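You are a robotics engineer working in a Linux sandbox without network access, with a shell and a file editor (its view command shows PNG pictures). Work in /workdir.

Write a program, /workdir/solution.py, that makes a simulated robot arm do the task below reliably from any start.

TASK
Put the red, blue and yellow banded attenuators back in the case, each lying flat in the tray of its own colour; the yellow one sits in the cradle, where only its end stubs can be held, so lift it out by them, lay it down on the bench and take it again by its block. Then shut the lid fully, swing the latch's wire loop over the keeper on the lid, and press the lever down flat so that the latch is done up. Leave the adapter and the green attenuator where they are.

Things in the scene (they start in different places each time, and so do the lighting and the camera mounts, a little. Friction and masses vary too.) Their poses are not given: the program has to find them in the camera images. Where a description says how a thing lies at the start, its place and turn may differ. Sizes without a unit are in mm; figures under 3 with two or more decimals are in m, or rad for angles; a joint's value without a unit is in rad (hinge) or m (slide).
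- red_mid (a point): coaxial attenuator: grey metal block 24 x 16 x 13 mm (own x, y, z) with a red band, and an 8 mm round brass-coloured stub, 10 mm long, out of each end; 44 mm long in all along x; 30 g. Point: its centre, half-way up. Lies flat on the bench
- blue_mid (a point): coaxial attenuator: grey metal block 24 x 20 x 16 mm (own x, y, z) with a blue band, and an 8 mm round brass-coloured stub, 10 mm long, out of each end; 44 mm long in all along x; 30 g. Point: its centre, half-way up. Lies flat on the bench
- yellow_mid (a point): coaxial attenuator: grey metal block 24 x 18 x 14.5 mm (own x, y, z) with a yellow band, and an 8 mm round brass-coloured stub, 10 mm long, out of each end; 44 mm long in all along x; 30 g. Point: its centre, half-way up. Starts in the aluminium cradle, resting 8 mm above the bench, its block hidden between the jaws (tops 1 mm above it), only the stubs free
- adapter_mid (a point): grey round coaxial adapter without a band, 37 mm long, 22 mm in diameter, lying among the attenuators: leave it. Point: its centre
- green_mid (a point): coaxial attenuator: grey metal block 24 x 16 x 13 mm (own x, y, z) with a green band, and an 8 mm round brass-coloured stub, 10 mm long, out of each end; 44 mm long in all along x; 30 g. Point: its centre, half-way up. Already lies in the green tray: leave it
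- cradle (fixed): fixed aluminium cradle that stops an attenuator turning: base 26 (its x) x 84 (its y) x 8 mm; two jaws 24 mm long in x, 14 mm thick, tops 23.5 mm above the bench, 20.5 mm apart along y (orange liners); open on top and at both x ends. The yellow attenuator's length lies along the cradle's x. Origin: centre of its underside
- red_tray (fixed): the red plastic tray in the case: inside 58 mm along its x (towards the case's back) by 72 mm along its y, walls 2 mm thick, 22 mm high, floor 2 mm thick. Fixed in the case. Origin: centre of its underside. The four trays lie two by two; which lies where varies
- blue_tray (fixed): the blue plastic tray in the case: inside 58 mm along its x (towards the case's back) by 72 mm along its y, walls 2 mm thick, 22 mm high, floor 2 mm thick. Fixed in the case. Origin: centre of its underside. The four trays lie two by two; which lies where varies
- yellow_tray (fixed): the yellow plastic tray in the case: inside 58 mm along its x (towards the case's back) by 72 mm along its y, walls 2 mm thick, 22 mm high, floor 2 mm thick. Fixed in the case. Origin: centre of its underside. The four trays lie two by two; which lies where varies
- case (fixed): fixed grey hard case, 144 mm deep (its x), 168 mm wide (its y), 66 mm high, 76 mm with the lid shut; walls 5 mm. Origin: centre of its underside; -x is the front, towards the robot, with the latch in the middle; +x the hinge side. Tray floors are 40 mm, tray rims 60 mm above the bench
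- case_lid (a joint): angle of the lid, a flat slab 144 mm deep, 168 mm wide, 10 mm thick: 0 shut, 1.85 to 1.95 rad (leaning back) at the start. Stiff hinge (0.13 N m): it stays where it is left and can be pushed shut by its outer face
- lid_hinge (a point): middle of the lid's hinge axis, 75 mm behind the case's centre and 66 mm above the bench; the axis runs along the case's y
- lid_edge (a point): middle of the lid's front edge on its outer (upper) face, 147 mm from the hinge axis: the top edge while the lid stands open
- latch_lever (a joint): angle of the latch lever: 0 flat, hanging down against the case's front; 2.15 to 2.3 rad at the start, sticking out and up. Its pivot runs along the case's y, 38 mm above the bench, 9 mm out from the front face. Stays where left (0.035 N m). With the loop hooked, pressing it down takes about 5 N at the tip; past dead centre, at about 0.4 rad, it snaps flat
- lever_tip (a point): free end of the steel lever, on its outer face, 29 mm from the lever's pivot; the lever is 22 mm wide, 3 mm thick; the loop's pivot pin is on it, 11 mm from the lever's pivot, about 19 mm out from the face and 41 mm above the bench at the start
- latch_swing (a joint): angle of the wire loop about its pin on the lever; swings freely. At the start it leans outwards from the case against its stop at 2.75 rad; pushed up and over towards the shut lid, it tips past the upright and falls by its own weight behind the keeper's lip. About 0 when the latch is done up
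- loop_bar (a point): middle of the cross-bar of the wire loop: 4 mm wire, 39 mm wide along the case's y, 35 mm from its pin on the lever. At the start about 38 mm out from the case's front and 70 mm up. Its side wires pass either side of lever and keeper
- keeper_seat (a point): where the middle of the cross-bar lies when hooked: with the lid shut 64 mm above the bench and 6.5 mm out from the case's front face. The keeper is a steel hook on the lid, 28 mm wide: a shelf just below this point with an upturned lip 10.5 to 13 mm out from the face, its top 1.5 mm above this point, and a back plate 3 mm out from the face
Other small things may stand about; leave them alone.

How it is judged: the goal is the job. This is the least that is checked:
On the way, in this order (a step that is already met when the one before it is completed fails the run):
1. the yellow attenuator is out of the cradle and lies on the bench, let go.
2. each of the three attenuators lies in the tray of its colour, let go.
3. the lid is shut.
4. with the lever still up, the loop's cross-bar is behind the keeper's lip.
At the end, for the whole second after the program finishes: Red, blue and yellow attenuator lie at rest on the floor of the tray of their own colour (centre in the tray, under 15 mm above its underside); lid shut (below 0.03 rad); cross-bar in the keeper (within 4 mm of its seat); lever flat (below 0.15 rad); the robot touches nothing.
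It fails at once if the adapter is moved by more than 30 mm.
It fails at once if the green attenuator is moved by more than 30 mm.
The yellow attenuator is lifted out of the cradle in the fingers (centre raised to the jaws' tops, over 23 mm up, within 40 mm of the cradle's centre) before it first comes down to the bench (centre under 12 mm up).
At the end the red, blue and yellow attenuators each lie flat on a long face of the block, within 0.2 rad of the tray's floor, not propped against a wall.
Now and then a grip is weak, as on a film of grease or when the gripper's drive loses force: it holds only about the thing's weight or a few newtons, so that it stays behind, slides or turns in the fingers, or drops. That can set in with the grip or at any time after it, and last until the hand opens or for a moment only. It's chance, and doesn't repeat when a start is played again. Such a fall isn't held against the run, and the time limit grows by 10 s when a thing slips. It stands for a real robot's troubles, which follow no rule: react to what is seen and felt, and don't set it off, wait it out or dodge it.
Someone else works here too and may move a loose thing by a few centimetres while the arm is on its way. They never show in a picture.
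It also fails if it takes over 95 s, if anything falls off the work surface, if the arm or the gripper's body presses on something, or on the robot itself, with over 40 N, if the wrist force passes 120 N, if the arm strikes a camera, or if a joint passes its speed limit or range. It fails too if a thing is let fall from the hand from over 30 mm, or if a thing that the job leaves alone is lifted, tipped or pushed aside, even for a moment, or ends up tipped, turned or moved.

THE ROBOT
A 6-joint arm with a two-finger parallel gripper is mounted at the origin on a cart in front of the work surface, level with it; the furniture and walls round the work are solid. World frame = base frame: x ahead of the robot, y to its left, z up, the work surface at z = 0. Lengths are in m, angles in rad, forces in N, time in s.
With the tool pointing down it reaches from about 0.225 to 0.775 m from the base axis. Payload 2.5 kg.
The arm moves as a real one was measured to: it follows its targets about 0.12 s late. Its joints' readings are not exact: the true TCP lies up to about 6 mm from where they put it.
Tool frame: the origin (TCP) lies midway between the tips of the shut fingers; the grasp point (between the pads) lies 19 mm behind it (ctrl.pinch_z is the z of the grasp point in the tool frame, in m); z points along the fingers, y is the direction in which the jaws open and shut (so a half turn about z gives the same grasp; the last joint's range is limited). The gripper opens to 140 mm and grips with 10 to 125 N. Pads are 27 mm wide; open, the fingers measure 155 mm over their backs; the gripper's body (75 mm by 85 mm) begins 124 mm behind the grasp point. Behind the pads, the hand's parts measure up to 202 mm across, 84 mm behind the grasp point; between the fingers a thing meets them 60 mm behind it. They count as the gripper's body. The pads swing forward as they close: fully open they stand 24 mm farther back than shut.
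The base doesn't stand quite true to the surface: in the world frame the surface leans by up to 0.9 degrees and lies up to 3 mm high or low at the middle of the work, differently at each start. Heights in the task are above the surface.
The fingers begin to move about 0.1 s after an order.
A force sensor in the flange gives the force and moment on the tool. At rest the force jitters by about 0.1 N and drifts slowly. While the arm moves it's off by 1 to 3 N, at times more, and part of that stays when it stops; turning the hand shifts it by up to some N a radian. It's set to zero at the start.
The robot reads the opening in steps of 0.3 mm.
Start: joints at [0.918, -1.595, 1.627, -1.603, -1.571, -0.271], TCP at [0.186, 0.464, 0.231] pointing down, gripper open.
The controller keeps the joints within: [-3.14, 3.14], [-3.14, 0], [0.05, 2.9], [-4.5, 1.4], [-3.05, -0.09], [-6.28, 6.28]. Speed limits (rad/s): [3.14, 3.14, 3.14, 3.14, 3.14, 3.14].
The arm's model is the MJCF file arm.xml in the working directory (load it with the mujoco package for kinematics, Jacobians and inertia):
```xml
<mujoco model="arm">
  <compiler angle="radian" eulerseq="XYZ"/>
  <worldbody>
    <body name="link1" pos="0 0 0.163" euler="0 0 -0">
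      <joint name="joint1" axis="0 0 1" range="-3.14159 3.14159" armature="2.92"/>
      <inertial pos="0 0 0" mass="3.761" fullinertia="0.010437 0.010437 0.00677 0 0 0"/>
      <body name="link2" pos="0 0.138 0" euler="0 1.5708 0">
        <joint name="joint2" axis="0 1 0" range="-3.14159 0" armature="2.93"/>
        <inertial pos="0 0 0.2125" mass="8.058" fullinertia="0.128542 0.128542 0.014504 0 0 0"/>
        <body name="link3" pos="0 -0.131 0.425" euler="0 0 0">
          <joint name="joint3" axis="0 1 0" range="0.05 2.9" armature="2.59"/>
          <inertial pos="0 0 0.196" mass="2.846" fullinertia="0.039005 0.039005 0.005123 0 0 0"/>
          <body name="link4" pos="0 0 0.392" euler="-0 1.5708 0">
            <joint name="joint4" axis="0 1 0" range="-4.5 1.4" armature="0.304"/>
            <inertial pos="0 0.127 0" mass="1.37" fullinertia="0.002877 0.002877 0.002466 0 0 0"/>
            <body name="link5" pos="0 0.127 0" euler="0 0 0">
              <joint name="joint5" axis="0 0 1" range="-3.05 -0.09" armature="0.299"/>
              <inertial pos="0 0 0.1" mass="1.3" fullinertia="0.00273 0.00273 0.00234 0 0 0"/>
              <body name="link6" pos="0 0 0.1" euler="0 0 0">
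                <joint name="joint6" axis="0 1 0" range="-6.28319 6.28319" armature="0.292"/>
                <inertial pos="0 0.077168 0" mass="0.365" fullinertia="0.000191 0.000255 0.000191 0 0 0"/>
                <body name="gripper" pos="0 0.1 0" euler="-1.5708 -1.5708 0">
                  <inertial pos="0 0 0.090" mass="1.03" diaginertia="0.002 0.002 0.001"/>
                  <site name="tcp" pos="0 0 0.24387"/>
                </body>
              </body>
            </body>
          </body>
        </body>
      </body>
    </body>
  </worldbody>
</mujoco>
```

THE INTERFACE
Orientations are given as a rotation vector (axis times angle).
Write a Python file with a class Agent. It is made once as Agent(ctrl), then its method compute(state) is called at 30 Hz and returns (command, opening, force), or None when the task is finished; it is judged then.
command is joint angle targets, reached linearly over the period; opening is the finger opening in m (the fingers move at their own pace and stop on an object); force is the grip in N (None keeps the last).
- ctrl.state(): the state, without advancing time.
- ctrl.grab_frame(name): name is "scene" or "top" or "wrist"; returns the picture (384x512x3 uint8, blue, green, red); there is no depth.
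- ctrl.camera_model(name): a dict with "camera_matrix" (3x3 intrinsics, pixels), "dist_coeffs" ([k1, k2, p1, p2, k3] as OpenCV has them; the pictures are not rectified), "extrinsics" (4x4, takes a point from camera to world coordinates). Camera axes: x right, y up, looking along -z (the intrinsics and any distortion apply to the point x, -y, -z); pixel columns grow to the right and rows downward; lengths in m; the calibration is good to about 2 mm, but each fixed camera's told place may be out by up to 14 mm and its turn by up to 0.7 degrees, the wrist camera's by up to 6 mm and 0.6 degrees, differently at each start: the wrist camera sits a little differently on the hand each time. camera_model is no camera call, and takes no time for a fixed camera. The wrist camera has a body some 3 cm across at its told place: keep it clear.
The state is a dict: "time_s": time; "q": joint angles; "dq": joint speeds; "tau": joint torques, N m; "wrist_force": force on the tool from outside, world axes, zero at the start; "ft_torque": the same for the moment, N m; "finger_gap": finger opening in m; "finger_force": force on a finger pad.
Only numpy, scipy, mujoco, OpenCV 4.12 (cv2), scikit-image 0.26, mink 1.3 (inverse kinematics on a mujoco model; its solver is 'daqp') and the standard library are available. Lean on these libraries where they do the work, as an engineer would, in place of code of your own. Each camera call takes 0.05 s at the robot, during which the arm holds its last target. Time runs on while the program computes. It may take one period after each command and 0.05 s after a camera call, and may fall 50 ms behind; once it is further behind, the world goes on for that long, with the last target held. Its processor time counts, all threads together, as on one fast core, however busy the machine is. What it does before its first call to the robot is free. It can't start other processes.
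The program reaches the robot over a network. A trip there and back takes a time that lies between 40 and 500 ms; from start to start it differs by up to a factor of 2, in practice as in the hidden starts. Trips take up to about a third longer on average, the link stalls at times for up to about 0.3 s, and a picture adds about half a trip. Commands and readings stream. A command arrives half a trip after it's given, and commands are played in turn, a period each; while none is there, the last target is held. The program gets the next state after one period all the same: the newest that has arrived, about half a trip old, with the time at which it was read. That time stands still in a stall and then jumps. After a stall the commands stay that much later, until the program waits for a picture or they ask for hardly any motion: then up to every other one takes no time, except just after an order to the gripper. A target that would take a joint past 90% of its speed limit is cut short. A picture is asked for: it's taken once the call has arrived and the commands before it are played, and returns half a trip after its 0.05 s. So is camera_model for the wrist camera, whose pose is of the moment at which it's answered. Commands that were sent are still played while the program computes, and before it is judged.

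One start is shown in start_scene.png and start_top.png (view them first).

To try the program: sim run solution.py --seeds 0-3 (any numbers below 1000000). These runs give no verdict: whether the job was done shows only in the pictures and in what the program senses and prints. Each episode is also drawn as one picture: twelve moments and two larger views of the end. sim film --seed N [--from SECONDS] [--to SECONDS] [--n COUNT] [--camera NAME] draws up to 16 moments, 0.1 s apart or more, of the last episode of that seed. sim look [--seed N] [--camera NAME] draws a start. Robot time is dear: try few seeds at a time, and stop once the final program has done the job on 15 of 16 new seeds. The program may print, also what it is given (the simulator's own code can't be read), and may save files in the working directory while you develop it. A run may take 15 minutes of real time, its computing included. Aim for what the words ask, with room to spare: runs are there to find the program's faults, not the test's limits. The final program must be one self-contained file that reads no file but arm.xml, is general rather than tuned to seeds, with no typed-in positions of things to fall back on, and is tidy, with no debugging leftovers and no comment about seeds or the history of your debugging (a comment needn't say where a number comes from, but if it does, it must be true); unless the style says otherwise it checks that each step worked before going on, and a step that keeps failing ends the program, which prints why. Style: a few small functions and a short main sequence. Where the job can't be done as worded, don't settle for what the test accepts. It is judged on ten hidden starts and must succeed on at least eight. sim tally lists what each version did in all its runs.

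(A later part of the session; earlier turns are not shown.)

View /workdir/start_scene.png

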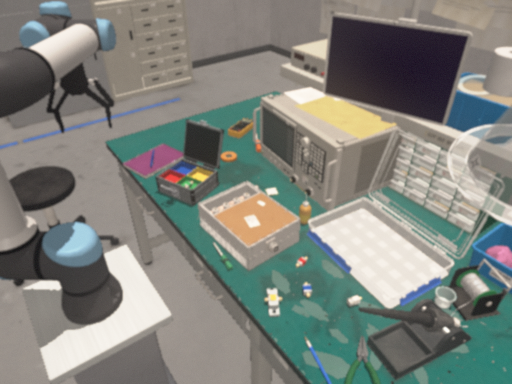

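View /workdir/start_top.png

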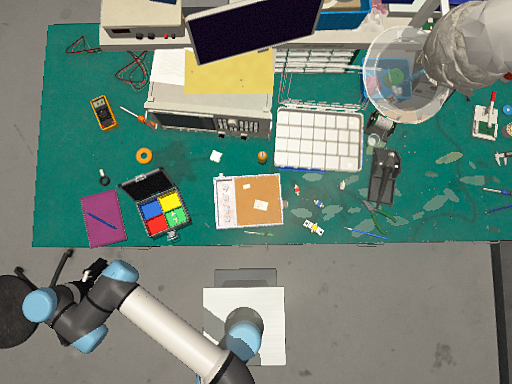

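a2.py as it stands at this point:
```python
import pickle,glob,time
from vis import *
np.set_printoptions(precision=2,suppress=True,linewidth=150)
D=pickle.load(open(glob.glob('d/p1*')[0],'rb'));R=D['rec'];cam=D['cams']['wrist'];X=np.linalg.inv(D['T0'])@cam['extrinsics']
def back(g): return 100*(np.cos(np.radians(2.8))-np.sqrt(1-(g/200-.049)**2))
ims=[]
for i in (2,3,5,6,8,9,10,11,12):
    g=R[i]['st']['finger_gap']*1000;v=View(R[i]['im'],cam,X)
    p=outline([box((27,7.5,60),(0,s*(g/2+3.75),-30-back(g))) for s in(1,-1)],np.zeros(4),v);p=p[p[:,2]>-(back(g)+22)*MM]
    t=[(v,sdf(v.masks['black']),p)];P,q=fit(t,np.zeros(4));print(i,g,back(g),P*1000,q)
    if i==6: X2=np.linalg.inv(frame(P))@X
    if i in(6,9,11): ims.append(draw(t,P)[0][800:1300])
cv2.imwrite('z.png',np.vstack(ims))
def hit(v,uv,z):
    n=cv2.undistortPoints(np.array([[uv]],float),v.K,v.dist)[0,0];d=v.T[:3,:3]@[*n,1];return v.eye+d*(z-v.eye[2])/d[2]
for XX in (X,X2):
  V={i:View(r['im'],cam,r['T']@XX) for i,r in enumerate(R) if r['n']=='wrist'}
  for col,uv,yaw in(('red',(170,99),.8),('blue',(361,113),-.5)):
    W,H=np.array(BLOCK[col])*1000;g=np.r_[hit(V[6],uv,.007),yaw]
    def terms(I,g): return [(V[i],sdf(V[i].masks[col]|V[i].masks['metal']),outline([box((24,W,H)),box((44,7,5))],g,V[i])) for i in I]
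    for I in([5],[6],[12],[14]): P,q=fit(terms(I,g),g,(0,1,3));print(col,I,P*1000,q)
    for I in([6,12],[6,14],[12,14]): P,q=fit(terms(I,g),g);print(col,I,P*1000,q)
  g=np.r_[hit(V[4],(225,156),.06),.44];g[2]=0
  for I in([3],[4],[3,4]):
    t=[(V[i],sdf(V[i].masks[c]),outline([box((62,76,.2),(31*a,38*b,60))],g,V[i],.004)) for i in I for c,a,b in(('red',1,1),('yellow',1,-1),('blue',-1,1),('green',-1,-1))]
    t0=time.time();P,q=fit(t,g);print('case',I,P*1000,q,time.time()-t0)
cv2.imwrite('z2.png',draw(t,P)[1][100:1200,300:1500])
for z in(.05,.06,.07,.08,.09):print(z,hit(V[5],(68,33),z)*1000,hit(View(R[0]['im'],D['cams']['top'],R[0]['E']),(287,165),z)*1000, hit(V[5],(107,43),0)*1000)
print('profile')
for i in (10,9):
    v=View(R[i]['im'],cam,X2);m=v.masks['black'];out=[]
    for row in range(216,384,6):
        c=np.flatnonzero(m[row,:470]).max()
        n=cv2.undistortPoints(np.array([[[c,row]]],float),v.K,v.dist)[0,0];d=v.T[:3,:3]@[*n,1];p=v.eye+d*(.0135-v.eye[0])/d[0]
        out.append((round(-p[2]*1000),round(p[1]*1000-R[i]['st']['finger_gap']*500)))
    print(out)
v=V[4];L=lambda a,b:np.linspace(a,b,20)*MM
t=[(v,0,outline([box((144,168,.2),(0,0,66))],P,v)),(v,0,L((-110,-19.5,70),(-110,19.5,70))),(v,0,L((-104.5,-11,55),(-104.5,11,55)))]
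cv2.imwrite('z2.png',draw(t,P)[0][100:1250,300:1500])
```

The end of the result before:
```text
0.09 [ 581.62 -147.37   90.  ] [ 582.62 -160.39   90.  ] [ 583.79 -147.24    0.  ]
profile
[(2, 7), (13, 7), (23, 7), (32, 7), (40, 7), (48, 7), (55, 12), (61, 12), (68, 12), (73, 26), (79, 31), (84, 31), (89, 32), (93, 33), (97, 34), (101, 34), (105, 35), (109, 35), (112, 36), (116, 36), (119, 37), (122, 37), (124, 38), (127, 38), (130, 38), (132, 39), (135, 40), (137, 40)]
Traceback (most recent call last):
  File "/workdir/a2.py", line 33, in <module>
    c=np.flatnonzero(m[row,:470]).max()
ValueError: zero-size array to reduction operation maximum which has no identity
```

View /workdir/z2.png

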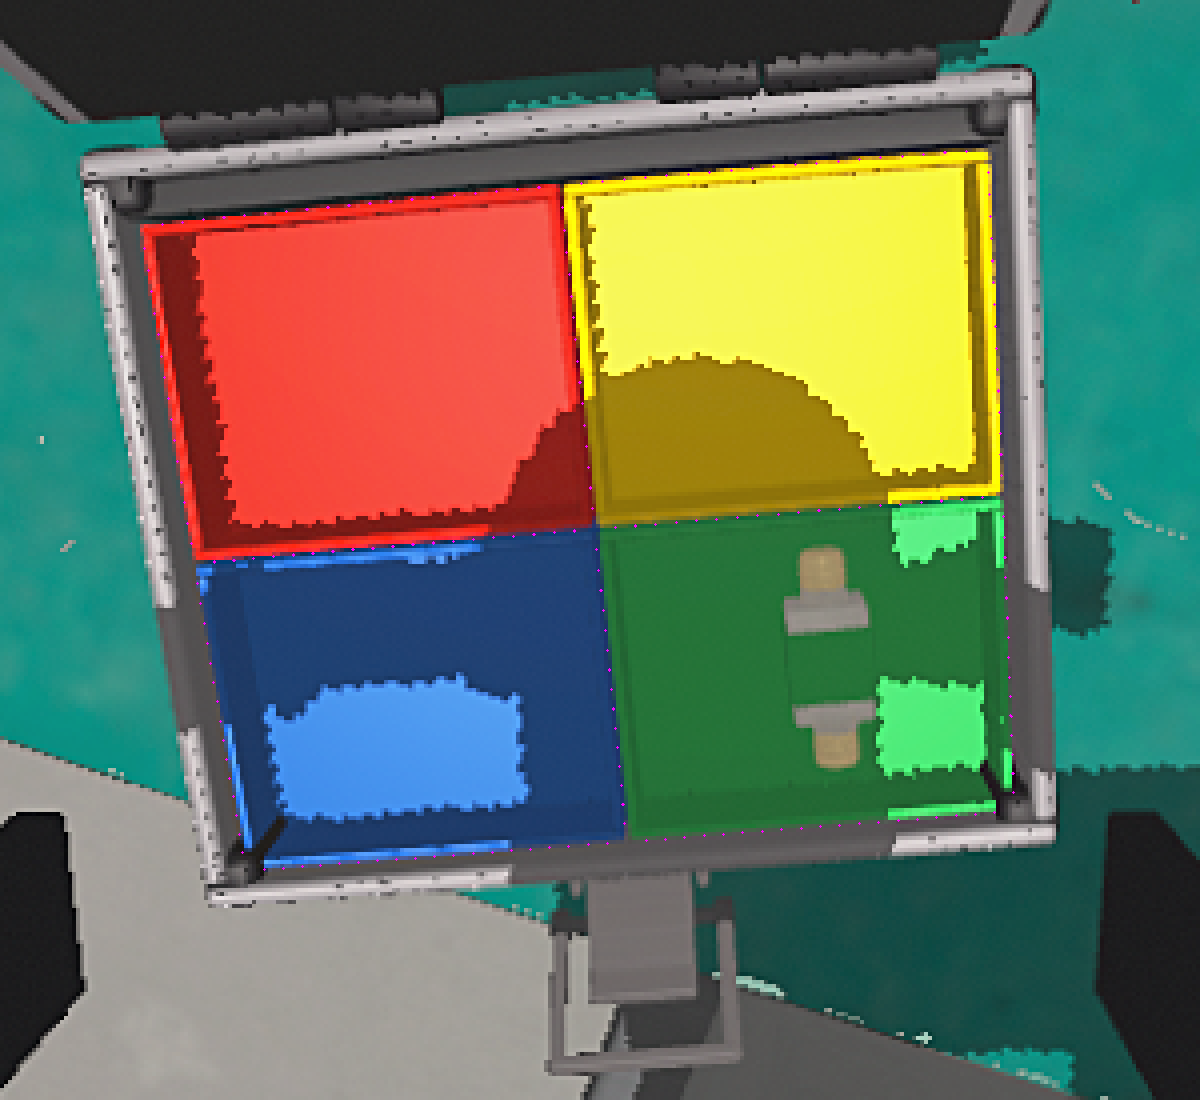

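```bash
cd /workdir; sed -i 's/for i in (10,9):/for i in (10,):/' a2.py; python a2.py | tail -1
```

View /workdir/z2.png

```text
[(2, 7), (13, 7), (23, 7), (32, 7), (40, 7), (48, 7), (55, 12), (61, 12), (68, 12), (73, 26), (79, 31), (84, 31), (89, 32), (93, 33), (97, 34), (101, 34), (105, 35), (109, 35), (112, 36), (116, 36), (119, 37), (122, 37), (124, 38), (127, 38), (130, 38), (132, 39), (135, 40), (137, 40)]
```

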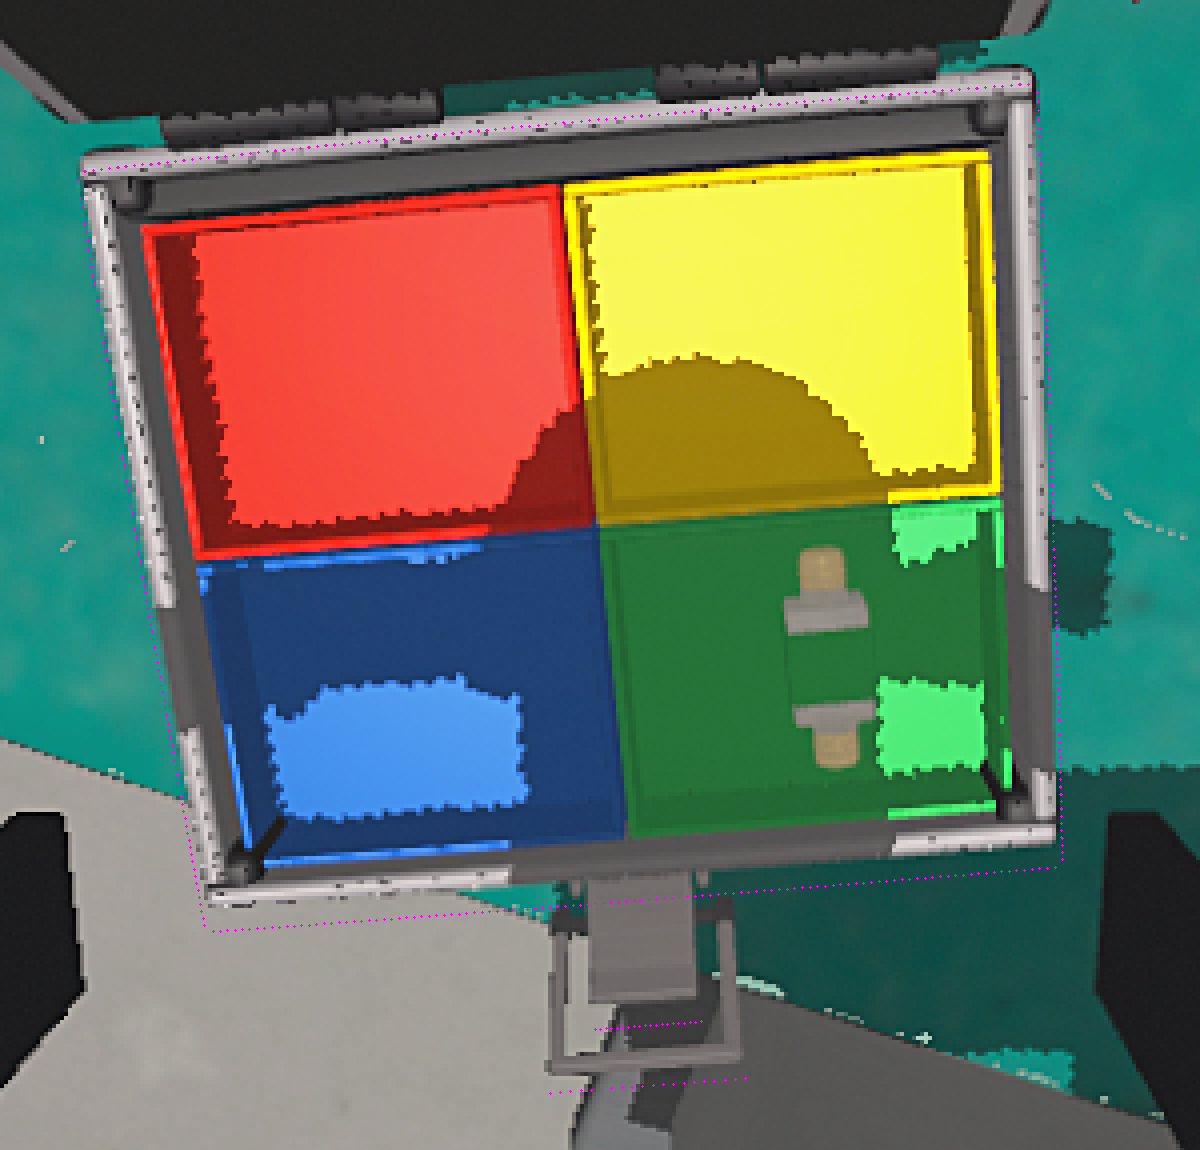

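```bash
cd /workdir; cat > solution.py <<'E'
"""Put three attenuators in their trays, shut the case and do up its latch.

The top camera says roughly where things are; outline models fitted to pairs of wrist
pictures say exactly. A thing's pose is (x, y, z, yaw); the hand's has a forward tilt as well.
Everything that moves the arm is a generator that yields once per control period.
"""
import itertools
from collections import namedtuple

import cv2
import mink
import mujoco
import numpy as np
from scipy.ndimage import map_coordinates
from scipy.optimize import least_squares
from scipy.spatial.transform import Rotation

MM = 1e-3
PERIOD = 1 / 30
GRIP_FORCE = 30.0
TRAVEL_Z = 0.14
TRIES = 5

BLOCKS = {"yellow": (24, 18, 14.5), "red": (24, 16, 13), "blue": (24, 20, 16)}  # mm
LENGTH = 44  # over the stubs, mm
COLOURS = (*BLOCKS, "green")
TRAY_SIZE = (62, 76)  # outside, mm
TRAY_SLOTS = np.array([(27, 38), (27, -38), (-35, 38), (-35, -38)])  # case frame, mm
TRAY_FLOOR, TRAY_RIM, LID_TOP, CASE_FRONT = 40, 60, 76, -72  # case frame, mm
PAD_HALF_WIDTH, PAD_THICKNESS = 13.5, 7.3  # mm

Case = namedtuple("Case", "pose trays")
Grip = namedtuple("Grip", "by_stubs shift tilt margin", defaults=(0, 0, 6))  # mm, rad, mm


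class Failure(Exception):
    """A step did not work and cannot be made to."""


# ---------------------------------------------------------------- geometry

def frame(pose):
    c, s = np.cos(pose[3]), np.sin(pose[3])
    return np.array([[c, -s, 0, pose[0]], [s, c, 0, pose[1]], [0, 0, 1, pose[2]], [0, 0, 0, 1]])


def tool_frame(pose):
    matrix = frame(pose)
    matrix[:3, :3] = Rotation.from_euler("ZYX", [pose[3], -pose[4], np.pi]).as_matrix()
    return matrix


def transform(matrix, points):
    return np.asarray(points) @ matrix[:3, :3].T + matrix[:3, 3]


def offset(pose, x=0, y=0, z=0):
    """The pose shifted along its own level axes by so many mm."""
    return np.r_[transform(frame(pose), np.array([x, y, z]) * MM), pose[3:]]


def hand_at(pose, x=0, y=0, z=0, tilt=0):
    """The hand's pose at a point, in mm, of a thing's frame and turned as the thing is."""
    return np.r_[offset(pose, x, y, z)[:4], tilt]


def raised(pose):
    """The pose brought up to travelling height."""
    return np.r_[pose[:2], max(TRAVEL_Z, pose[2] + 0.04), pose[3:]]


def local_mm(pose, points):
    return transform(np.linalg.inv(frame(pose)), points) / MM


def nearest_half_turn(yaw, reference):
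    return reference + (yaw - reference + np.pi / 2) % np.pi - np.pi / 2


def box(size, centre=(0, 0, 0)):
    """Lowest and highest corner, in m, of a box given in mm."""
    return (np.array(centre) + np.outer([-0.5, 0.5], size)) * MM


def corners(extent):
    return np.array(list(itertools.product(*extent.T)))


def part_boxes(colour):
    return [box(BLOCKS[colour]), box((LENGTH, 7, 5))]


def cradle_boxes():
    """The cradle, about the centre of the attenuator that it holds."""
    return [box((26, 84, 8), (0, 0, -11.25)), box((24, 48.5, 15.5), (0, 0, 0.5))]


# ---------------------------------------------------------------- pictures

def classify(image):
    """Masks by hue and saturation, which shadows leave much the same."""
    image = image.astype(np.float32)
    _, green, red = cv2.split(image)
    hue, sat, val = cv2.split(cv2.cvtColor(image, cv2.COLOR_BGR2HSV))
    lit, black = val > 40, (val < 55) & (green - red < 8)
    return {"red": ((hue < 14) | (hue > 345)) & (sat > 0.4) & lit,
            "yellow": (hue > 44) & (hue < 68) & (sat > 0.48) & lit,
            "green": (hue > 110) & (hue < 150) & (sat > 0.4) & lit,
            "blue": (hue > 186) & (hue < 235) & (sat > 0.3) & lit,
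            "bench": (hue > 140) & (hue <= 186) & (red <= 0.9 * green) & ~black,
            "metal": (red > 0.9 * green) & (sat <= 0.48) & (val > 60),
            "black": black}


class View:
    """A picture with the pose and the lens of the camera that took it."""

    def __init__(self, image, lens, extrinsics):
        self.image, self.masks = image, classify(image)
        self.matrix, self.distortion = np.array(lens["camera_matrix"]), np.array(lens["dist_coeffs"])
        self.to_world = np.array(extrinsics) @ np.diag([1, -1, -1, 1])
        self.to_camera, self.eye = np.linalg.inv(self.to_world), self.to_world[:3, 3]

    def project(self, points):
        seen = transform(self.to_camera, points)
        xy = seen[..., :2] / seen[..., 2:]
        r2 = np.sum(xy * xy, axis=-1, keepdims=True)
        xy = xy * (1 + r2 * (self.distortion[0] + r2 * self.distortion[1]))
        return xy * self.matrix.diagonal()[:2] + self.matrix[:2, 2]

    def sample(self, layer, points, outside=0.0):
        """The values of a picture-sized array where the world points appear."""
        uv = self.project(points)
        return map_coordinates(layer.astype(np.float32, copy=False), [uv[..., 1], uv[..., 0]],
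                               order=1, cval=outside)

    def on_level(self, mask, z):
        """The world points at height z that the mask's pixels show."""
        pixels = cv2.findNonZero(mask.astype(np.uint8))
        if pixels is None:
            return np.zeros((0, 3))
        xy = cv2.undistortPoints(pixels.astype(float), self.matrix, self.distortion)[:, 0]
        rays = np.c_[xy, np.ones(len(xy))] @ self.to_world[:3, :3].T
        return self.eye + rays * (z - self.eye[2]) / rays[:, 2:]


def distance_to(mask):
    return cv2.distanceTransform((~mask).astype(np.uint8), cv2.DIST_L2, 5).clip(0, 999)


def edge_distance(mask):
    """Pixels to the mask's edge, negative inside."""
    signed = np.where(mask, 0.5 - distance_to(~mask), distance_to(mask) - 0.5)
    return cv2.GaussianBlur(signed, (0, 0), 0.7)


def blobs_over(mask, area):
    _, labels, stats, _ = cv2.connectedComponentsWithStats(mask.astype(np.uint8))
    return mask & (stats[labels, cv2.CC_STAT_AREA] > area)


def outline(boxes, pose, view, step=1.5 * MM):
    """The points of the boxes' edges that make their silhouette in the view."""
    points = np.vstack([np.linspace(a, b, int(np.linalg.norm(a - b) / step) + 2)[1:-1]
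                        for extent in boxes for a, b in itertools.combinations(corners(extent), 2)
                        if np.count_nonzero(a - b) == 1])
    eye = local_mm(pose, view.eye) * MM
    for low, high in boxes:
        crossings = (np.array([[low + 0.05 * MM], [high - 0.05 * MM]]) - eye) / (points - eye)
        points = points[crossings.min(0).max(1) > crossings.max(0).min(1)]
    return points


def fit(terms, guess, free=(0, 1, 2, 3)):
    """The pose that lays each (view, mask, points) on the mask's edge, and the share that fit."""
    terms = [(view, edge_distance(mask), points) for view, mask, points in terms]
    steps = np.diag([MM, MM, MM, 0.03])[list(free)]

    def misfit(x):
        placed = frame(guess + x @ steps)
        return np.concatenate([view.sample(distance, transform(placed, points), outside=9)
                               for view, distance, points in terms])

    rough = least_squares(misfit, np.zeros(len(free)), loss="soft_l1", max_nfev=30)
    fine = least_squares(misfit, rough.x, loss="cauchy", max_nfev=30)
    return guess + fine.x @ steps, np.mean(np.abs(fine.fun) < 2)


# ---------------------------------------------------------------- finding things

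def fit_mount(images, lens, told):
    """The wrist camera's true pose on the hand, from where the open fingertips appear."""
    view = View(np.max(images, axis=0), lens, told)
    pads = [box((2 * PAD_HALF_WIDTH, PAD_THICKNESS, 60), (0, side * (70 + PAD_THICKNESS / 2), -54))
            for side in (-1, 1)]
    tips = outline(pads, np.zeros(4), view)
    error, share = fit([(view, view.masks["black"], tips[tips[:, 2] > -0.04])], np.zeros(4))
    if share < 0.7:
        raise Failure("the wrist camera does not show the fingertips where they should be")
    return np.linalg.inv(frame(error)) @ told


def spot_case(view):
    """The case, roughly, from the place where the four tray colours meet."""
    span = int(0.13 * view.matrix[0, 0] / (view.eye[2] - TRAY_RIM * MM))
    meeting = np.min([cv2.blur(view.masks[c].astype(np.float32), (span, span)) for c in COLOURS], 0)
    if meeting.max() < 0.05:
        raise Failure("the case's four trays are not to be seen")
    near = distance_to(meeting == meeting.max()) < 0.5 * span
    centres = []
    for colour in COLOURS:
        _, labels = cv2.connectedComponents(view.masks[colour].astype(np.uint8), connectivity=4)
        tray = labels == np.bincount(labels[near & view.masks[colour]]).argmax()
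        centres.append(view.on_level(tray, TRAY_RIM * MM).mean(0) @ [1, 1j, 0])
    middle, slots = np.mean(centres), (TRAY_SLOTS - TRAY_SLOTS.mean(0)) @ [1, 1j]
    turns = {order: np.vdot(slots[list(order)], centres) for order in itertools.permutations(range(4))}
    order = max((o for o in turns if (turns[o] / middle).real > 0), key=lambda o: abs(turns[o]))
    pose = offset([middle.real, middle.imag, 0, np.angle(turns[order])], *-TRAY_SLOTS.mean(0))
    return Case(pose, dict(zip(COLOURS, TRAY_SLOTS[list(order)])))


def fit_case(views):
    rough = spot_case(views[-1])
    rims = {colour: [box((*TRAY_SIZE, 0.2), (*xy, TRAY_RIM))] for colour, xy in rough.trays.items()}
    pose, share = fit([(view, view.masks[colour], outline(rim, rough.pose, view, 4 * MM))
                       for view in views for colour, rim in rims.items()], rough.pose)
    if share < 0.6:
        raise Failure("the trays' rims do not match the model of the case")
    return Case(pose, rough.trays)


def spot_part(view, colour, near, radius, heights, least=0.6):
    """The rough pose of a band of the colour with metal at both ends and none around, or None."""
    band = [(0, 0), (4, 5), (4, -5), (-4, 5), (-4, -5)]
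    end = np.array([(10, 5), (10, -5), (11, 0), (15, 0), (18, 0)])
    around = [(x * sx, y * sy) for x, y in ((20, 11), (28, 3)) for sx in (-1, 1) for sy in (-1, 1)]
    yaws = np.linspace(0, np.pi, 18, endpoint=False)
    pattern = np.exp(1j * yaws)[:, None] * (np.vstack([band, end, -end, around]) @ [MM, 1j * MM])
    pattern = np.stack([pattern.real, pattern.imag, 0 * pattern.real], axis=-1)
    scale = view.matrix[0, 0] / view.eye[2]
    middles = (distance_to(~view.masks[colour]) > 4 * MM * scale) \
        & (distance_to(view.masks["metal"]) < 12 * MM * scale)
    best, found = least, None
    for z in heights:
        centres = view.on_level(middles, z)
        centres = centres[np.linalg.norm(centres[:, :2] - near[:2], axis=1) < radius]
        centres = centres[::len(centres) // 1000 + 1]
        if len(centres) == 0:
            continue
        points = centres[:, None, None] + pattern
        metal = view.sample(view.masks["metal"], points[:, :, 5:])
        score = np.min([view.sample(view.masks[colour], points[:, :, :5]).mean(-1),
                        metal[..., :5].mean(-1), metal[..., 5:10].mean(-1)], axis=0)
        score -= 0.6 * metal[..., 10:].mean(-1)
        i, j = np.unravel_index(score.argmax(), score.shape)
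        if score[i, j] > best:
            best, found = score[i, j], np.r_[centres[i], yaws[j]]
    return found


def triangulate(views, poses):
    """The point nearest to the lines of sight from the views to the poses."""
    rays = [pose[:3] - view.eye for view, pose in zip(views, poses)]
    across = [np.eye(3) - np.outer(ray, ray) / (ray @ ray) for ray in rays]
    return np.linalg.solve(sum(across), sum(a @ view.eye for a, view in zip(across, views)))


def fit_part(views, colour, guess, cradled, free=(0, 1, 2, 3)):
    """An attenuator's pose from the outline of its bare metal, and of the cradle it is in."""
    boxes = part_boxes(colour) + (cradle_boxes() if cradled else [])
    _, width, height = BLOCKS[colour]
    band_edges = MM * np.array([(x, y, height / 2) for x in (-7.3, 7.3)
                                for y in np.linspace(-0.35, 0.35, 6) * width])
    for _ in range(2):
        terms = []
        for view in views:
            points = outline(boxes, guess, view)
            points = points[(np.abs(points[:, 0]) > 8 * MM) | cradled]
            terms.append((view, view.masks["metal"], np.vstack([points, band_edges])))
        guess, share = fit(terms, guess, free)
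    return guess, share


def in_tray(case, colour, part):
    """Whether an attenuator with this pose lies on the floor of its tray."""
    x, y, z = local_mm(offset(case.pose, *case.trays[colour], TRAY_FLOOR), part[:3])
    return abs(x) < TRAY_SIZE[0] / 2 and abs(y) < TRAY_SIZE[1] / 2 and z < 13


# ---------------------------------------------------------------- room for the fingers

def room_finder(views, colour, part):
    """A function giving the mm from points to anything but this part, or to bulky things only."""
    layers = []
    for view in views:
        taken = (~view.masks["bench"]).astype(np.uint8)
        for extent in part_boxes(colour):
            pixels = view.project(transform(frame(part), corners(extent + box((3, 3, 0)))))
            cv2.fillConvexPoly(taken, cv2.convexHull(pixels.round().astype(np.int32)), 0)
        taken = cv2.morphologyEx(taken, cv2.MORPH_OPEN, np.ones((3, 3))) > 0
        layers.append([edge_distance(blobs_over(taken, 100)),
                       edge_distance(blobs_over(taken & ~view.masks["black"], 6000))])

    def room(points, bulky=False):
        return np.max([view.sample(layer[bulky], points, outside=-99)
                       * (view.eye[2] - points[:, 2]) / view.matrix[0, 0]
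                       for view, layer in zip(views, layers)], axis=0) / MM
    return room


def room_in_case(case):
    """The same inside the case: the mm to the trays' walls, or to the open lid."""
    def room(points, bulky=False):
        x, y, z = local_mm(case.pose, points).T
        if bulky:
            return 70 + 0.25 * (z - LID_TOP) - x
        inside = np.divide(TRAY_SIZE, 2) - 2 - np.abs(np.c_[x, y][:, None] - TRAY_SLOTS)
        return inside.min(2).max(1)
    return room


def grip_width(colour, grip):
    return LENGTH if grip.by_stubs else BLOCKS[colour][1]


def grip_pose(colour, part, grip, heading):
    """The hand's pose for a grip, with the fingertips just above the part's underside."""
    yaw = nearest_half_turn(part[3] + grip.by_stubs * np.pi / 2, heading)
    up = 2.5 + PAD_HALF_WIDTH * abs(np.sin(grip.tilt)) - BLOCKS[colour][2] / 2 - 1.5 * grip.by_stubs
    return hand_at(np.r_[part[:3], yaw], grip.shift, 0, up, grip.tilt)


def choose_grip(room, colour, part, heading):
    """The plainest grip that leaves room for the pads and, higher up, for the knuckles."""
    def merit(grip):
        inner = grip_width(colour, grip) / 2 + grip.margin
        hand = tool_frame(grip_pose(colour, part, grip, heading))

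        def least_room(profile, bulky):
            points = [(x, side * (inner + out), -up) for out, up in profile for side in (-1, 1)
                      for x in np.linspace(-PAD_HALF_WIDTH, PAD_HALF_WIDTH, 7)]
            return np.clip(room(transform(hand, np.array(points) * MM), bulky).min(), -10, 5)

        return (least_room([(0, 6), (PAD_THICKNESS, 6)], False)
                + 0.7 * least_room([(8, 30), (12, 55), (31, 72), (34, 95)], True)
                - 1.5 * grip.by_stubs - 0.1 * abs(grip.shift) - 4 * abs(grip.tilt) + 0.3 * grip.margin)

    options = itertools.product((False, True), (0, -3, 3, -6, 6), (0, -0.25, 0.25), (6, 4.5, 3))
    return max((Grip(*option) for option in options), key=merit)


def choose_spot(room, part):
    """The nearest place at the part's height with room to turn the hand about."""
    steps = np.arange(-0.14, 0.14, 0.005)
    shifts = np.array(list(itertools.product(steps, steps, [0])))
    spots = part[:3] + shifts
    clear = np.minimum(room(spots), room(spots, True) - 30)
    best = np.argmax(np.minimum(clear, 50) - 100 * np.linalg.norm(shifts, axis=1))
    return spots[best] if clear[best] > 30 else None


# ---------------------------------------------------------------- the arm

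class Arm:
    """Cartesian moves, the gripper and the wrist camera."""

    def __init__(self, ctrl):
        self.model = mink.Configuration(mujoco.MjModel.from_xml_path("arm.xml"))
        self.task = mink.FrameTask("tcp", "site", position_cost=1.0, orientation_cost=1.0)
        self.ctrl, self.state = ctrl, ctrl.state()
        self.joints, self.opening = np.array(self.state["q"]), 0.14
        tool = self.measured()
        self.pose = np.r_[tool[:3, 3], np.arctan2(tool[1, 0], tool[0, 0]), 0]
        self.lens = ctrl.camera_model("wrist")
        self.mount = np.linalg.inv(tool) @ self.lens["extrinsics"]

    def measured(self):
        self.model.update(np.array(self.state["q"]))
        return self.model.get_transform_frame_to_world("tcp", "site").as_matrix()

    def force(self):
        return np.array(self.state["wrist_force"])

    def holding(self):
        return self.state["finger_gap"] > 5 * MM

    def aim(self, pose):
        self.model.update(self.joints)
        self.task.set_target(mink.SE3.from_matrix(tool_frame(pose)))
        for _ in range(3):
            step = mink.solve_ik(self.model, [self.task], 1.0, "daqp", damping=1e-6)
            self.model.integrate_inplace(step, 1.0)
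        self.pose, self.joints = pose, self.model.q.copy()

    def plan(self, goals, speed):
        """Overlapping minimum-jerk legs through the goals: the pose by time, and the duration."""
        start, legs = self.pose, np.diff([self.pose, *goals], axis=0)
        lengths, turns = np.linalg.norm(legs[:, :3], axis=1), np.abs(legs[:, 3:]).sum(1)
        times = np.max([1.875 * lengths / speed, 2 * lengths + 0.75 * turns,
                        np.sqrt(2.5 * lengths + 0.3 * turns) + 0.1], axis=0)
        begins = np.r_[0, np.cumsum(times[:-1] - 0.4 * np.minimum(times[:-1], times[1:]))]

        def path(t):
            u = np.clip((t - begins) / times, 0, 1)
            return start + u ** 3 * (10 - 15 * u + 6 * u * u) @ legs
        return path, begins[-1] + times[-1]

    def follow(self, path, duration, limit):
        """Run a path and come to rest. False if a force above the limit stopped it."""
        zero, tick = self.force(), 0
        while tick * PERIOD < duration or (tick * PERIOD < duration + 1.5 and self.under_way()):
            tick += 1
            self.aim(path(min(tick * PERIOD, duration)))
            yield
            if np.linalg.norm(self.force() - zero) > limit:
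                self.aim(np.r_[self.measured()[:3, 3], self.pose[3:]])
                yield from self.wait(0.3)
                return False
        return True

    def under_way(self):
        return np.abs(self.joints - self.state["q"]).max() > 1e-3

    def move(self, *goals, speed=0.7, limit=25.0):
        return (yield from self.follow(*self.plan(goals, speed), limit))

    def travel(self, *goals):
        if not (yield from self.move(*goals)):
            raise Failure("the hand ran into something")

    def carry(self, *goals):
        """Move with a part in hand. False, after braking, if it is lost."""
        (path, duration), t, rate = self.plan(goals, 0.55), 0, 1
        while t < duration and rate > 0:
            t += rate * PERIOD
            self.aim(path(t))
            yield
            rate -= 0 if self.holding() else 0.15
        yield from self.move(self.pose)
        return self.holding()

    def touch_down(self, pose):
        """Lower the hand until it feels support near the pose. False if it feels none."""
        if not (yield from self.move(offset(pose, z=3), speed=0.25, limit=8)):
            return True
        start = self.pose
        return not (yield from self.follow(lambda t: offset(start, z=-7 * t), 1.1, limit=2))

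    def wait(self, seconds):
        for _ in range(round(seconds / PERIOD)):
            yield

    def set_fingers(self, opening):
        """Order an opening and wait until the fingers have stopped."""
        self.opening, readings = opening, [(self.state["time_s"], self.state["finger_gap"])]
        for _ in range(round(2 / PERIOD)):
            yield
            now, gap = self.state["time_s"], self.state["finger_gap"]
            if abs(gap - readings[-1][1]) > 0.4 * MM:
                readings.append((now, gap))
            if abs(gap - opening) < MM or (len(readings) > 1 and now - readings[-1][0] > 0.15):
                return

    def look(self):
        return View(self.ctrl.grab_frame("wrist"), self.lens, tool_frame(self.pose) @ self.mount)

    def look_twice(self, target, height):
        """Views of a place from its left and from its right."""
        self.opening, views = 0.14, []
        for side in (65, -35):
            yield from self.travel(hand_at(target, -35, side, height))
            views.append(self.look())
        return views


# ---------------------------------------------------------------- the attenuators

def survey(arm):
    """Calibrate the wrist camera; give the case exactly and the attenuators roughly."""
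    lens = arm.ctrl.camera_model("top")
    zoom = np.array([[3, 0, 1], [0, 3, 1], [0, 0, 1]])
    image = cv2.resize(arm.ctrl.grab_frame("top"), None, fx=3, fy=3, interpolation=cv2.INTER_CUBIC)
    top = View(image, {**lens, "camera_matrix": zoom @ lens["camera_matrix"]}, lens["extrinsics"])
    rough = spot_case(top)
    places = {colour: spot_part(top, colour, np.zeros(2), 0.775, [0.015], least=0.2) for colour in BLOCKS}
    seen = [place for place in places.values() if place is not None]
    if not seen:
        raise Failure("the top camera shows no attenuator")
    before = arm.ctrl.grab_frame("wrist")
    yield from arm.travel(hand_at(rough.pose, -35, 65, 150))
    arm.mount = fit_mount([before, arm.ctrl.grab_frame("wrist")], arm.lens, arm.mount)
    case = fit_case((yield from arm.look_twice(rough.pose, 150)))
    return case, {c: np.mean(seen, axis=0) if place is None else place for c, place in places.items()}


def search(arm, case, colour, places):
    """Look for an attenuator from high above each place in turn."""
    for place in places:
        goal = np.r_[place[:2], 0.25, case.pose[3], 0]
        yield from arm.travel(np.r_[arm.pose[:2], goal[2:]], offset(goal, x=-40))
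        found = spot_part(arm.look(), colour, place, 0.3, [0.012, 0.055, 0.1])
        if found is not None:
            return found
    raise Failure(f"the {colour} attenuator is nowhere to be seen")


def measure(arm, case, colour, near):
    """Look closely at a place: (pose, whether in the cradle, views), or None."""
    views = yield from arm.look_twice(np.r_[near[:2], near[2] / 2, case.pose[3]], 115)
    spots = [spot_part(view, colour, near, 0.15, [0.012, 0.055, 0.1]) for view in views]
    if any(spot is None for spot in spots):
        return None
    guess = np.r_[triangulate(views, spots) - [0, 0, 4 * MM], spots[-1][3]]
    if not -0.02 < guess[2] < 0.15:
        return None
    fits = {cradled: fit_part(views, colour, guess, cradled) for cradled in {False, colour == "yellow"}}
    cradled = max(fits, key=lambda key: fits[key][1])
    part, share = fits[cradled]
    return (part, cradled, views) if share > 0.55 else None


def pick(arm, colour, part, cradled, grip, heading):
    """Close the fingers on a part, after a last look at it. False if that did not work."""
    goal, width = grip_pose(colour, part, grip, heading), grip_width(colour, grip)
    arm.opening = opening = (width + 2 * grip.margin) * MM
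    clear = yield from arm.move(offset(goal, z=100), offset(goal, z=30), limit=15)
    seen, share = fit_part([arm.look()], colour, part, cradled, free=(0, 1, 3))
    if clear and share > 0.5 and np.linalg.norm(seen[:2] - part[:2]) < 4 * MM:
        if (yield from arm.move(grip_pose(colour, seen, grip, goal[3]), speed=0.08, limit=6)):
            yield from arm.set_fingers(0)
            sizes = [LENGTH] if grip.by_stubs else BLOCKS[colour][1:]
            if min(abs(arm.state["finger_gap"] / MM - size) for size in sizes) < 2.5:
                return True
            yield from arm.set_fingers(opening)
    yield from arm.move(raised(arm.pose))
    return False


def put_down(arm, goal, *via):
    """Carry the part to the goal, set it down and let go. False if it was lost on the way."""
    if not (yield from arm.carry(*via)):
        yield from arm.move(raised(arm.pose))
        return False
    yield from arm.touch_down(goal)
    yield from arm.set_fingers(arm.state["finger_gap"] + (5 if arm.state["finger_gap"] > 0.035 else 12) * MM)
    return True


def lay_on_bench(arm, part, spot):
    """Lay the part in hand on the bench, turned as it was: its new pose, or None."""
    goal = arm.pose + np.r_[spot - part[:3], 0, 0]
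    done = yield from put_down(arm, goal, offset(arm.pose, z=32), offset(goal, z=40))
    if done:
        yield from arm.travel(offset(arm.pose, z=30))
    return np.r_[spot, part[3]] if done else None


def lay_in_tray(arm, case, colour, part, grip):
    """Lay the part in hand in the middle of its tray, and see that it lies flat there."""
    rest = offset(case.pose, *case.trays[colour], TRAY_FLOOR + BLOCKS[colour][2] / 2)
    rest[3] += grip.by_stubs * np.pi / 2
    goal = grip_pose(colour, rest, grip, case.pose[3])
    if grip.tilt < 0:  # half a turn, so that the hand leans away from the lid
        goal = grip_pose(colour, rest, grip, goal[3] + np.copysign(np.pi, arm.pose[3] - goal[3]))
    beside = raised(np.r_[offset(case.pose, -20, np.copysign(90, local_mm(case.pose, part[:3])[1]))[:3], goal[3:]])
    far = np.linalg.norm(part[:2] - case.pose[:2]) > 0.12
    if not (yield from put_down(arm, goal, raised(arm.pose), *[beside] * int(far), raised(goal))):
        return False
    yield from arm.travel(offset(arm.pose, z=70))
    seen, share = fit_part([arm.look()], colour, rest, False, free=(0, 1, 3))
    yield from arm.travel(raised(goal))
    return share > 0.7 and in_tray(case, colour, seen)


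def stow(arm, case, colour, origin):
    """Get one attenuator into its tray, from wherever it is or comes to lie."""
    near, heading = origin, case.pose[3]
    for _ in range(TRIES):
        found = yield from measure(arm, case, colour, near)
        if found is None:
            near = yield from search(arm, case, colour, [near, (origin + case.pose) / 2, case.pose, origin])
            continue
        part, cradled, views = found
        if in_tray(case, colour, part):
            return
        in_case = np.all(np.abs(local_mm(case.pose, part[:3])[:2]) < TRAY_SIZE)
        room = room_in_case(case) if in_case else room_finder(views, colour, part)
        grip = Grip(by_stubs=True) if cradled else choose_grip(room, colour, part, heading)
        spot = choose_spot(room, offset(part, z=-8 * cradled)) if colour == "yellow" and grip.by_stubs else None
        if cradled and spot is None:
            raise Failure("there is no room on the bench for the yellow attenuator")
        held = yield from pick(arm, colour, part, cradled, grip, heading)
        if held and spot is not None:
            part, grip = (yield from lay_on_bench(arm, part, spot)), Grip(by_stubs=False)
            held = part is not None and (yield from pick(arm, colour, part, False, grip, heading))
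        if held and (yield from lay_in_tray(arm, case, colour, part, grip)):
            return
        print(f"the {colour} attenuator is not in its tray yet: looking for it again")
        near = np.r_[arm.pose[:2], 0, 0]
    raise Failure(f"the {colour} attenuator could not be put in its tray")


# ---------------------------------------------------------------- lid and latch

def eased(start, stop, duration):
    return lambda t: start + (stop - start) * (1 - np.cos(np.pi * t / duration)) / 2


def shut_lid(arm, case):
    """Push the lid shut from behind with the fingertips; give the case at the height felt."""
    def on_lid(angle, reach=122, lift=10):
        c, s = np.cos(angle), np.sin(angle)
        return hand_at(case.pose, 75 - reach * c + lift * s + PAD_HALF_WIDTH, 0, 66 + reach * s + lift * c)

    arm.opening, angle, behind = 0, eased(2.15, 0.05, 2.6), on_lid(2.15)
    over = offset(behind, z=85)
    yield from arm.travel(np.r_[arm.pose[:2], over[2], arm.pose[3:]], over, behind)
    yield from arm.follow(lambda t: on_lid(angle(t)), 2.6, limit=15)
    felt = yield from arm.touch_down(on_lid(0))
    error = local_mm(case.pose, arm.pose[:3])[2] - LID_TOP
    if not felt or error > 3:
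        raise Failure("the lid does not shut")
    return Case(offset(case.pose, z=error), case.trays)


def at_latch(case, out, up, tilt=0.0):
    """The hand with its pads' leading edge so many mm out from the case's front and up."""
    return hand_at(case.pose, CASE_FRONT - out - PAD_HALF_WIDTH * np.cos(tilt), 0,
                   up - PAD_HALF_WIDTH * np.sin(tilt), tilt)


def hook_loop(arm, case):
    yield from arm.travel(at_latch(case, -20, 100), at_latch(case, 55, 100))
    arm.look()
    yield from arm.move(at_latch(case, 52, 64), speed=0.2, limit=8)
    yield from arm.move(at_latch(case, 28, 66), at_latch(case, 12, 70), speed=0.06, limit=8)
    yield from arm.travel(at_latch(case, 45, 75))
    arm.look()


def press_lever(arm, case):
    def on_lever(angle, reach=24, lift=2):
        c, s = np.cos(angle), np.sin(angle)
        return at_latch(case, 9 + reach * s + lift * c, 38 - reach * c + lift * s, tilt=0.17)

    angle = eased(2.2, 0.1, 2.5)
    yield from arm.travel(at_latch(case, 27, 70, tilt=0.17))
    yield from arm.move(on_lever(2.2), speed=0.06)
    yield from arm.follow(lambda t: on_lever(angle(t)), 2.5, limit=30)
    yield from arm.travel(at_latch(case, 45, 25, tilt=0.17), at_latch(case, 45, 75))
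    arm.look()
    yield from arm.travel(at_latch(case, 45, 45, tilt=0.35))
    arm.look()


def job(arm):
    case, places = yield from survey(arm)
    for colour in BLOCKS:
        yield from stow(arm, case, colour, places[colour])
    case = yield from shut_lid(arm, case)
    yield from hook_loop(arm, case)
    yield from press_lever(arm, case)


class Agent:
    def __init__(self, ctrl):
        self.arm = Arm(ctrl)
        self.steps = job(self.arm)

    def compute(self, state):
        self.arm.state = state
        try:
            next(self.steps)
        except StopIteration:
            return None
        except Failure as failure:
            print(f"stopped: {failure}")
            return None
        return self.arm.joints, self.arm.opening, GRIP_FORCE
E
cat > hooks.txt <<'E'


# ---- development hooks (appended to a copy of the program)
import pickle, time, inspect, traceback
np.set_printoptions(precision=1,suppress=True,linewidth=170)
_G=dict(arm=None,rec=[],log=[],ev=[])
def _f(x):
    if isinstance(x,Case): return _f(x.pose)
    if isinstance(x,Grip): return str(tuple(x))
    if isinstance(x,np.ndarray): return str(x*1000) if x.ndim==1 else str(x[:3,3]*1000)
    if isinstance(x,tuple): return ' '.join(_f(a) for a in x)
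    if isinstance(x,list): return ''
    if isinstance(x,float): return f'{x:.2f}'
    return str(x)
def _say(n,r,a):
    A=_G['arm'];t=A.state['time_s'];x=''
    if n=='touch_down': x=f'dz={(A.pose[2]-a[1][2])*1000:.1f}'
    if n=='pick': x=f"gap={A.state['finger_gap']*1000:.1f}"
    s=f"{t:5.1f} #{len(_G['rec'])-1} {n} {_f(r)} {x}";_G['ev'].append(s)
    if VERBOSE or n in('choose_grip','search','stow','shut_lid','hook_loop','press_lever') or r is False: print(s)
def _wrap(f,n):
    if inspect.isgeneratorfunction(f):
        def g(*a,**k):
            r=yield from f(*a,**k);_say(n,r,a);return r
    else:
        def g(*a,**k):
            r=f(*a,**k);_say(n,r,a);return r
    return g
for _n in 'fit_mount fit_case spot_part fit_part choose_grip choose_spot search pick put_down lay_in_tray stow shut_lid hook_loop press_lever find_bar find_lever'.split():
    if _n in globals(): globals()[_n]=_wrap(globals()[_n],_n)
Arm.touch_down=_wrap(Arm.touch_down,'touch_down')
class _C:
    def __init__(s,c): s.c=c
    def __getattr__(s,n): return getattr(s.c,n)
    def grab_frame(s,n):
        im=s.c.grab_frame(n);A=_G['arm']
        _G['rec'].append(dict(n=n,im=im,t=A.state['time_s'],pose=A.pose,lens=A.lens if n=='wrist' else s.c.camera_model(n),E=tool_frame(A.pose)@A.mount));return im
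_A=Agent
class Agent(_A):
    def __init__(s,c):
        super().__init__(_C(c));_G['arm']=s.arm
    def compute(s,st):
        _G['log'].append(np.r_[st['time_s'],s.arm.pose,st['wrist_force'],st['finger_gap'],st['finger_force'],st['q']])
        try: r=super().compute(st)
        except Exception: print(traceback.format_exc());r=None
        if r is None:
            n=f'd/r{int(time.time()*1000)%10**8}.pk';print(n);pickle.dump({k:_G[k] for k in('rec','log','ev')},open(n,'wb'))
        return r
E
cat > go.sh <<'E'
(cat solution.py; echo "VERBOSE=${2:-1}"; cat hooks.txt $3) > dev.py; sim run dev.py --seeds $1
E
cat > a3.py <<'E'
import pickle,glob,time
from solution import *
np.set_printoptions(precision=0,suppress=True,linewidth=150)
D=pickle.load(open(glob.glob('d/p1*')[0],'rb'));lens=D['cams']['top'];ims=[]
for f in ['start_top.png']+[f'pics/look_{i}.png' for i in (1,2,5,6,7,8,9,10)]:
    t=time.process_time()
    zoom = np.array([[3, 0, 1], [0, 3, 1], [0, 0, 1]])
    image = cv2.resize(cv2.imread(f), None, fx=3, fy=3, interpolation=cv2.INTER_CUBIC)
    top = View(image, {**lens, "camera_matrix": zoom @ lens["camera_matrix"]}, lens["extrinsics"])
    c=spot_case(top);P={k:spot_part(top,k,np.zeros(2),.775,[.015],.2) for k in BLOCKS};t=time.process_time()-t
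    print(c.pose*1000,[None if p is None else p*1000 for p in P.values()],[max([0]+[l for l in(.2,.4,.6,.8) if spot_part(top,k,np.zeros(2),.775,[.015],l) is not None]) for k in BLOCKS],round(t,2))
R=D['rec'];cam=D['cams']['wrist'];X=fit_mount([R[2]['im'],R[3]['im']],cam,np.linalg.inv(D['T0'])@cam['extrinsics'])
V=[View(R[i]['im'],cam,R[i]['T']@X) for i in(6,16,12)]
for k,vs in(('yellow',V[:2]),('red',V[::2]),('blue',V[::2])):
    t=time.process_time()
    s=[spot_part(v,k,np.array([.45,-.3]),.2,[.012,.055,.1]) for v in vs];g=np.r_[triangulate(vs,s)-[0,0,.004],s[-1][3]]
    print(k,g*1000)
    for cr in(False,k=='yellow'):p,q=fit_part(vs,k,g,cr);print(cr,p*1000,q)
    room=room_finder(vs,k,p);print(choose_grip(room,k,p,0),choose_spot(room,p)*1000,time.process_time()-t)
E
python a3.py
```

```text
[413. 321.   0. 378.] [array([ 349., -265.,   15., 2443.]), array([ 498., -202.,   15.,    0.]), array([ 442., -288.,   15., 1047.])] [0.8, 0.8, 0.8] 0.64
[496. 235.   0. 184.] [array([ 368., -311.,   15.,  175.]), array([ 491., -443.,   15., 2269.]), array([ 513., -375.,   15., 1047.])] [0.8, 0.8, 0.8] 0.54
[488. 335.   0. 579.] [array([ 437., -314.,   15.,    0.]), array([ 526., -438.,   15.,  175.]), array([ 562., -275.,   15., 2967.])] [0.8, 0.8, 0.8] 0.5
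[420. 335.   0. 254.] [array([ 373., -343.,   15., 2793.]), array([ 476., -345.,   15., 2793.]), array([ 486., -216.,   15., 2269.])] [0.8, 0.8, 0.8] 0.46
[424. 298.   0. 434.] [array([ 363., -325.,   15., 2967.]), array([ 540., -283.,   15.,  698.]), array([ 520., -415.,   15., 2793.])] [0.8, 0.8, 0.8] 0.52
[446. 280.   0. 247.] [array([ 372., -252.,   15.,    0.]), array([ 509., -369.,   15.,  873.]), array([ 448., -427.,   15., 2793.])] [0.8, 0.8, 0.8] 0.49
[461. 355.   0. 316.] [array([ 369., -234.,   15., 2443.]), array([ 562., -239.,   15., 1396.]), array([ 510., -431.,   15., 1745.])] [0.8, 0.8, 0.8] 0.45
[480. 369.   0. 322.] [array([ 375., -318.,   15., 2793.]), array([ 497., -397.,   15.,  349.]), array([ 558., -277.,   15., 1047.])] [0.8, 0.8, 0.8] 0.45
[502. 313.   0. 287.] [array([ 463., -299.,   15.,    0.]), array([ 555., -228.,   15., 2094.]), array([ 532., -346.,   15., 1047.])] [0.8, 0.8, 0.8] 0.46
yellow [ 363. -316.   17.    0.]
False [ 362. -314.   15.  -84.] 0.7183908045977011
True [ 361. -314.   12.  -82.] 0.953125
Grip(by_stubs=True, shift=-6, tilt=0, margin=3) [ 431. -314.   12.] 0.23908863799999835
red [ 530. -252.   -4.  873.]
False [ 528. -254.    9.  823.] 1.0
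False [ 528. -254.    9.  823.] 1.0
Grip(by_stubs=False, shift=0, tilt=0, margin=6) [ 528. -249.    9.] 0.3130972770000007
blue [ 519. -400.    4. 2618.]
False [ 517. -402.    8. 2648.] 1.0
False [ 517. -402.    8. 2648.] 1.0
Grip(by_stubs=False, shift=0, tilt=0, margin=6) [ 517. -402.    8.] 0.49025895200000136
```

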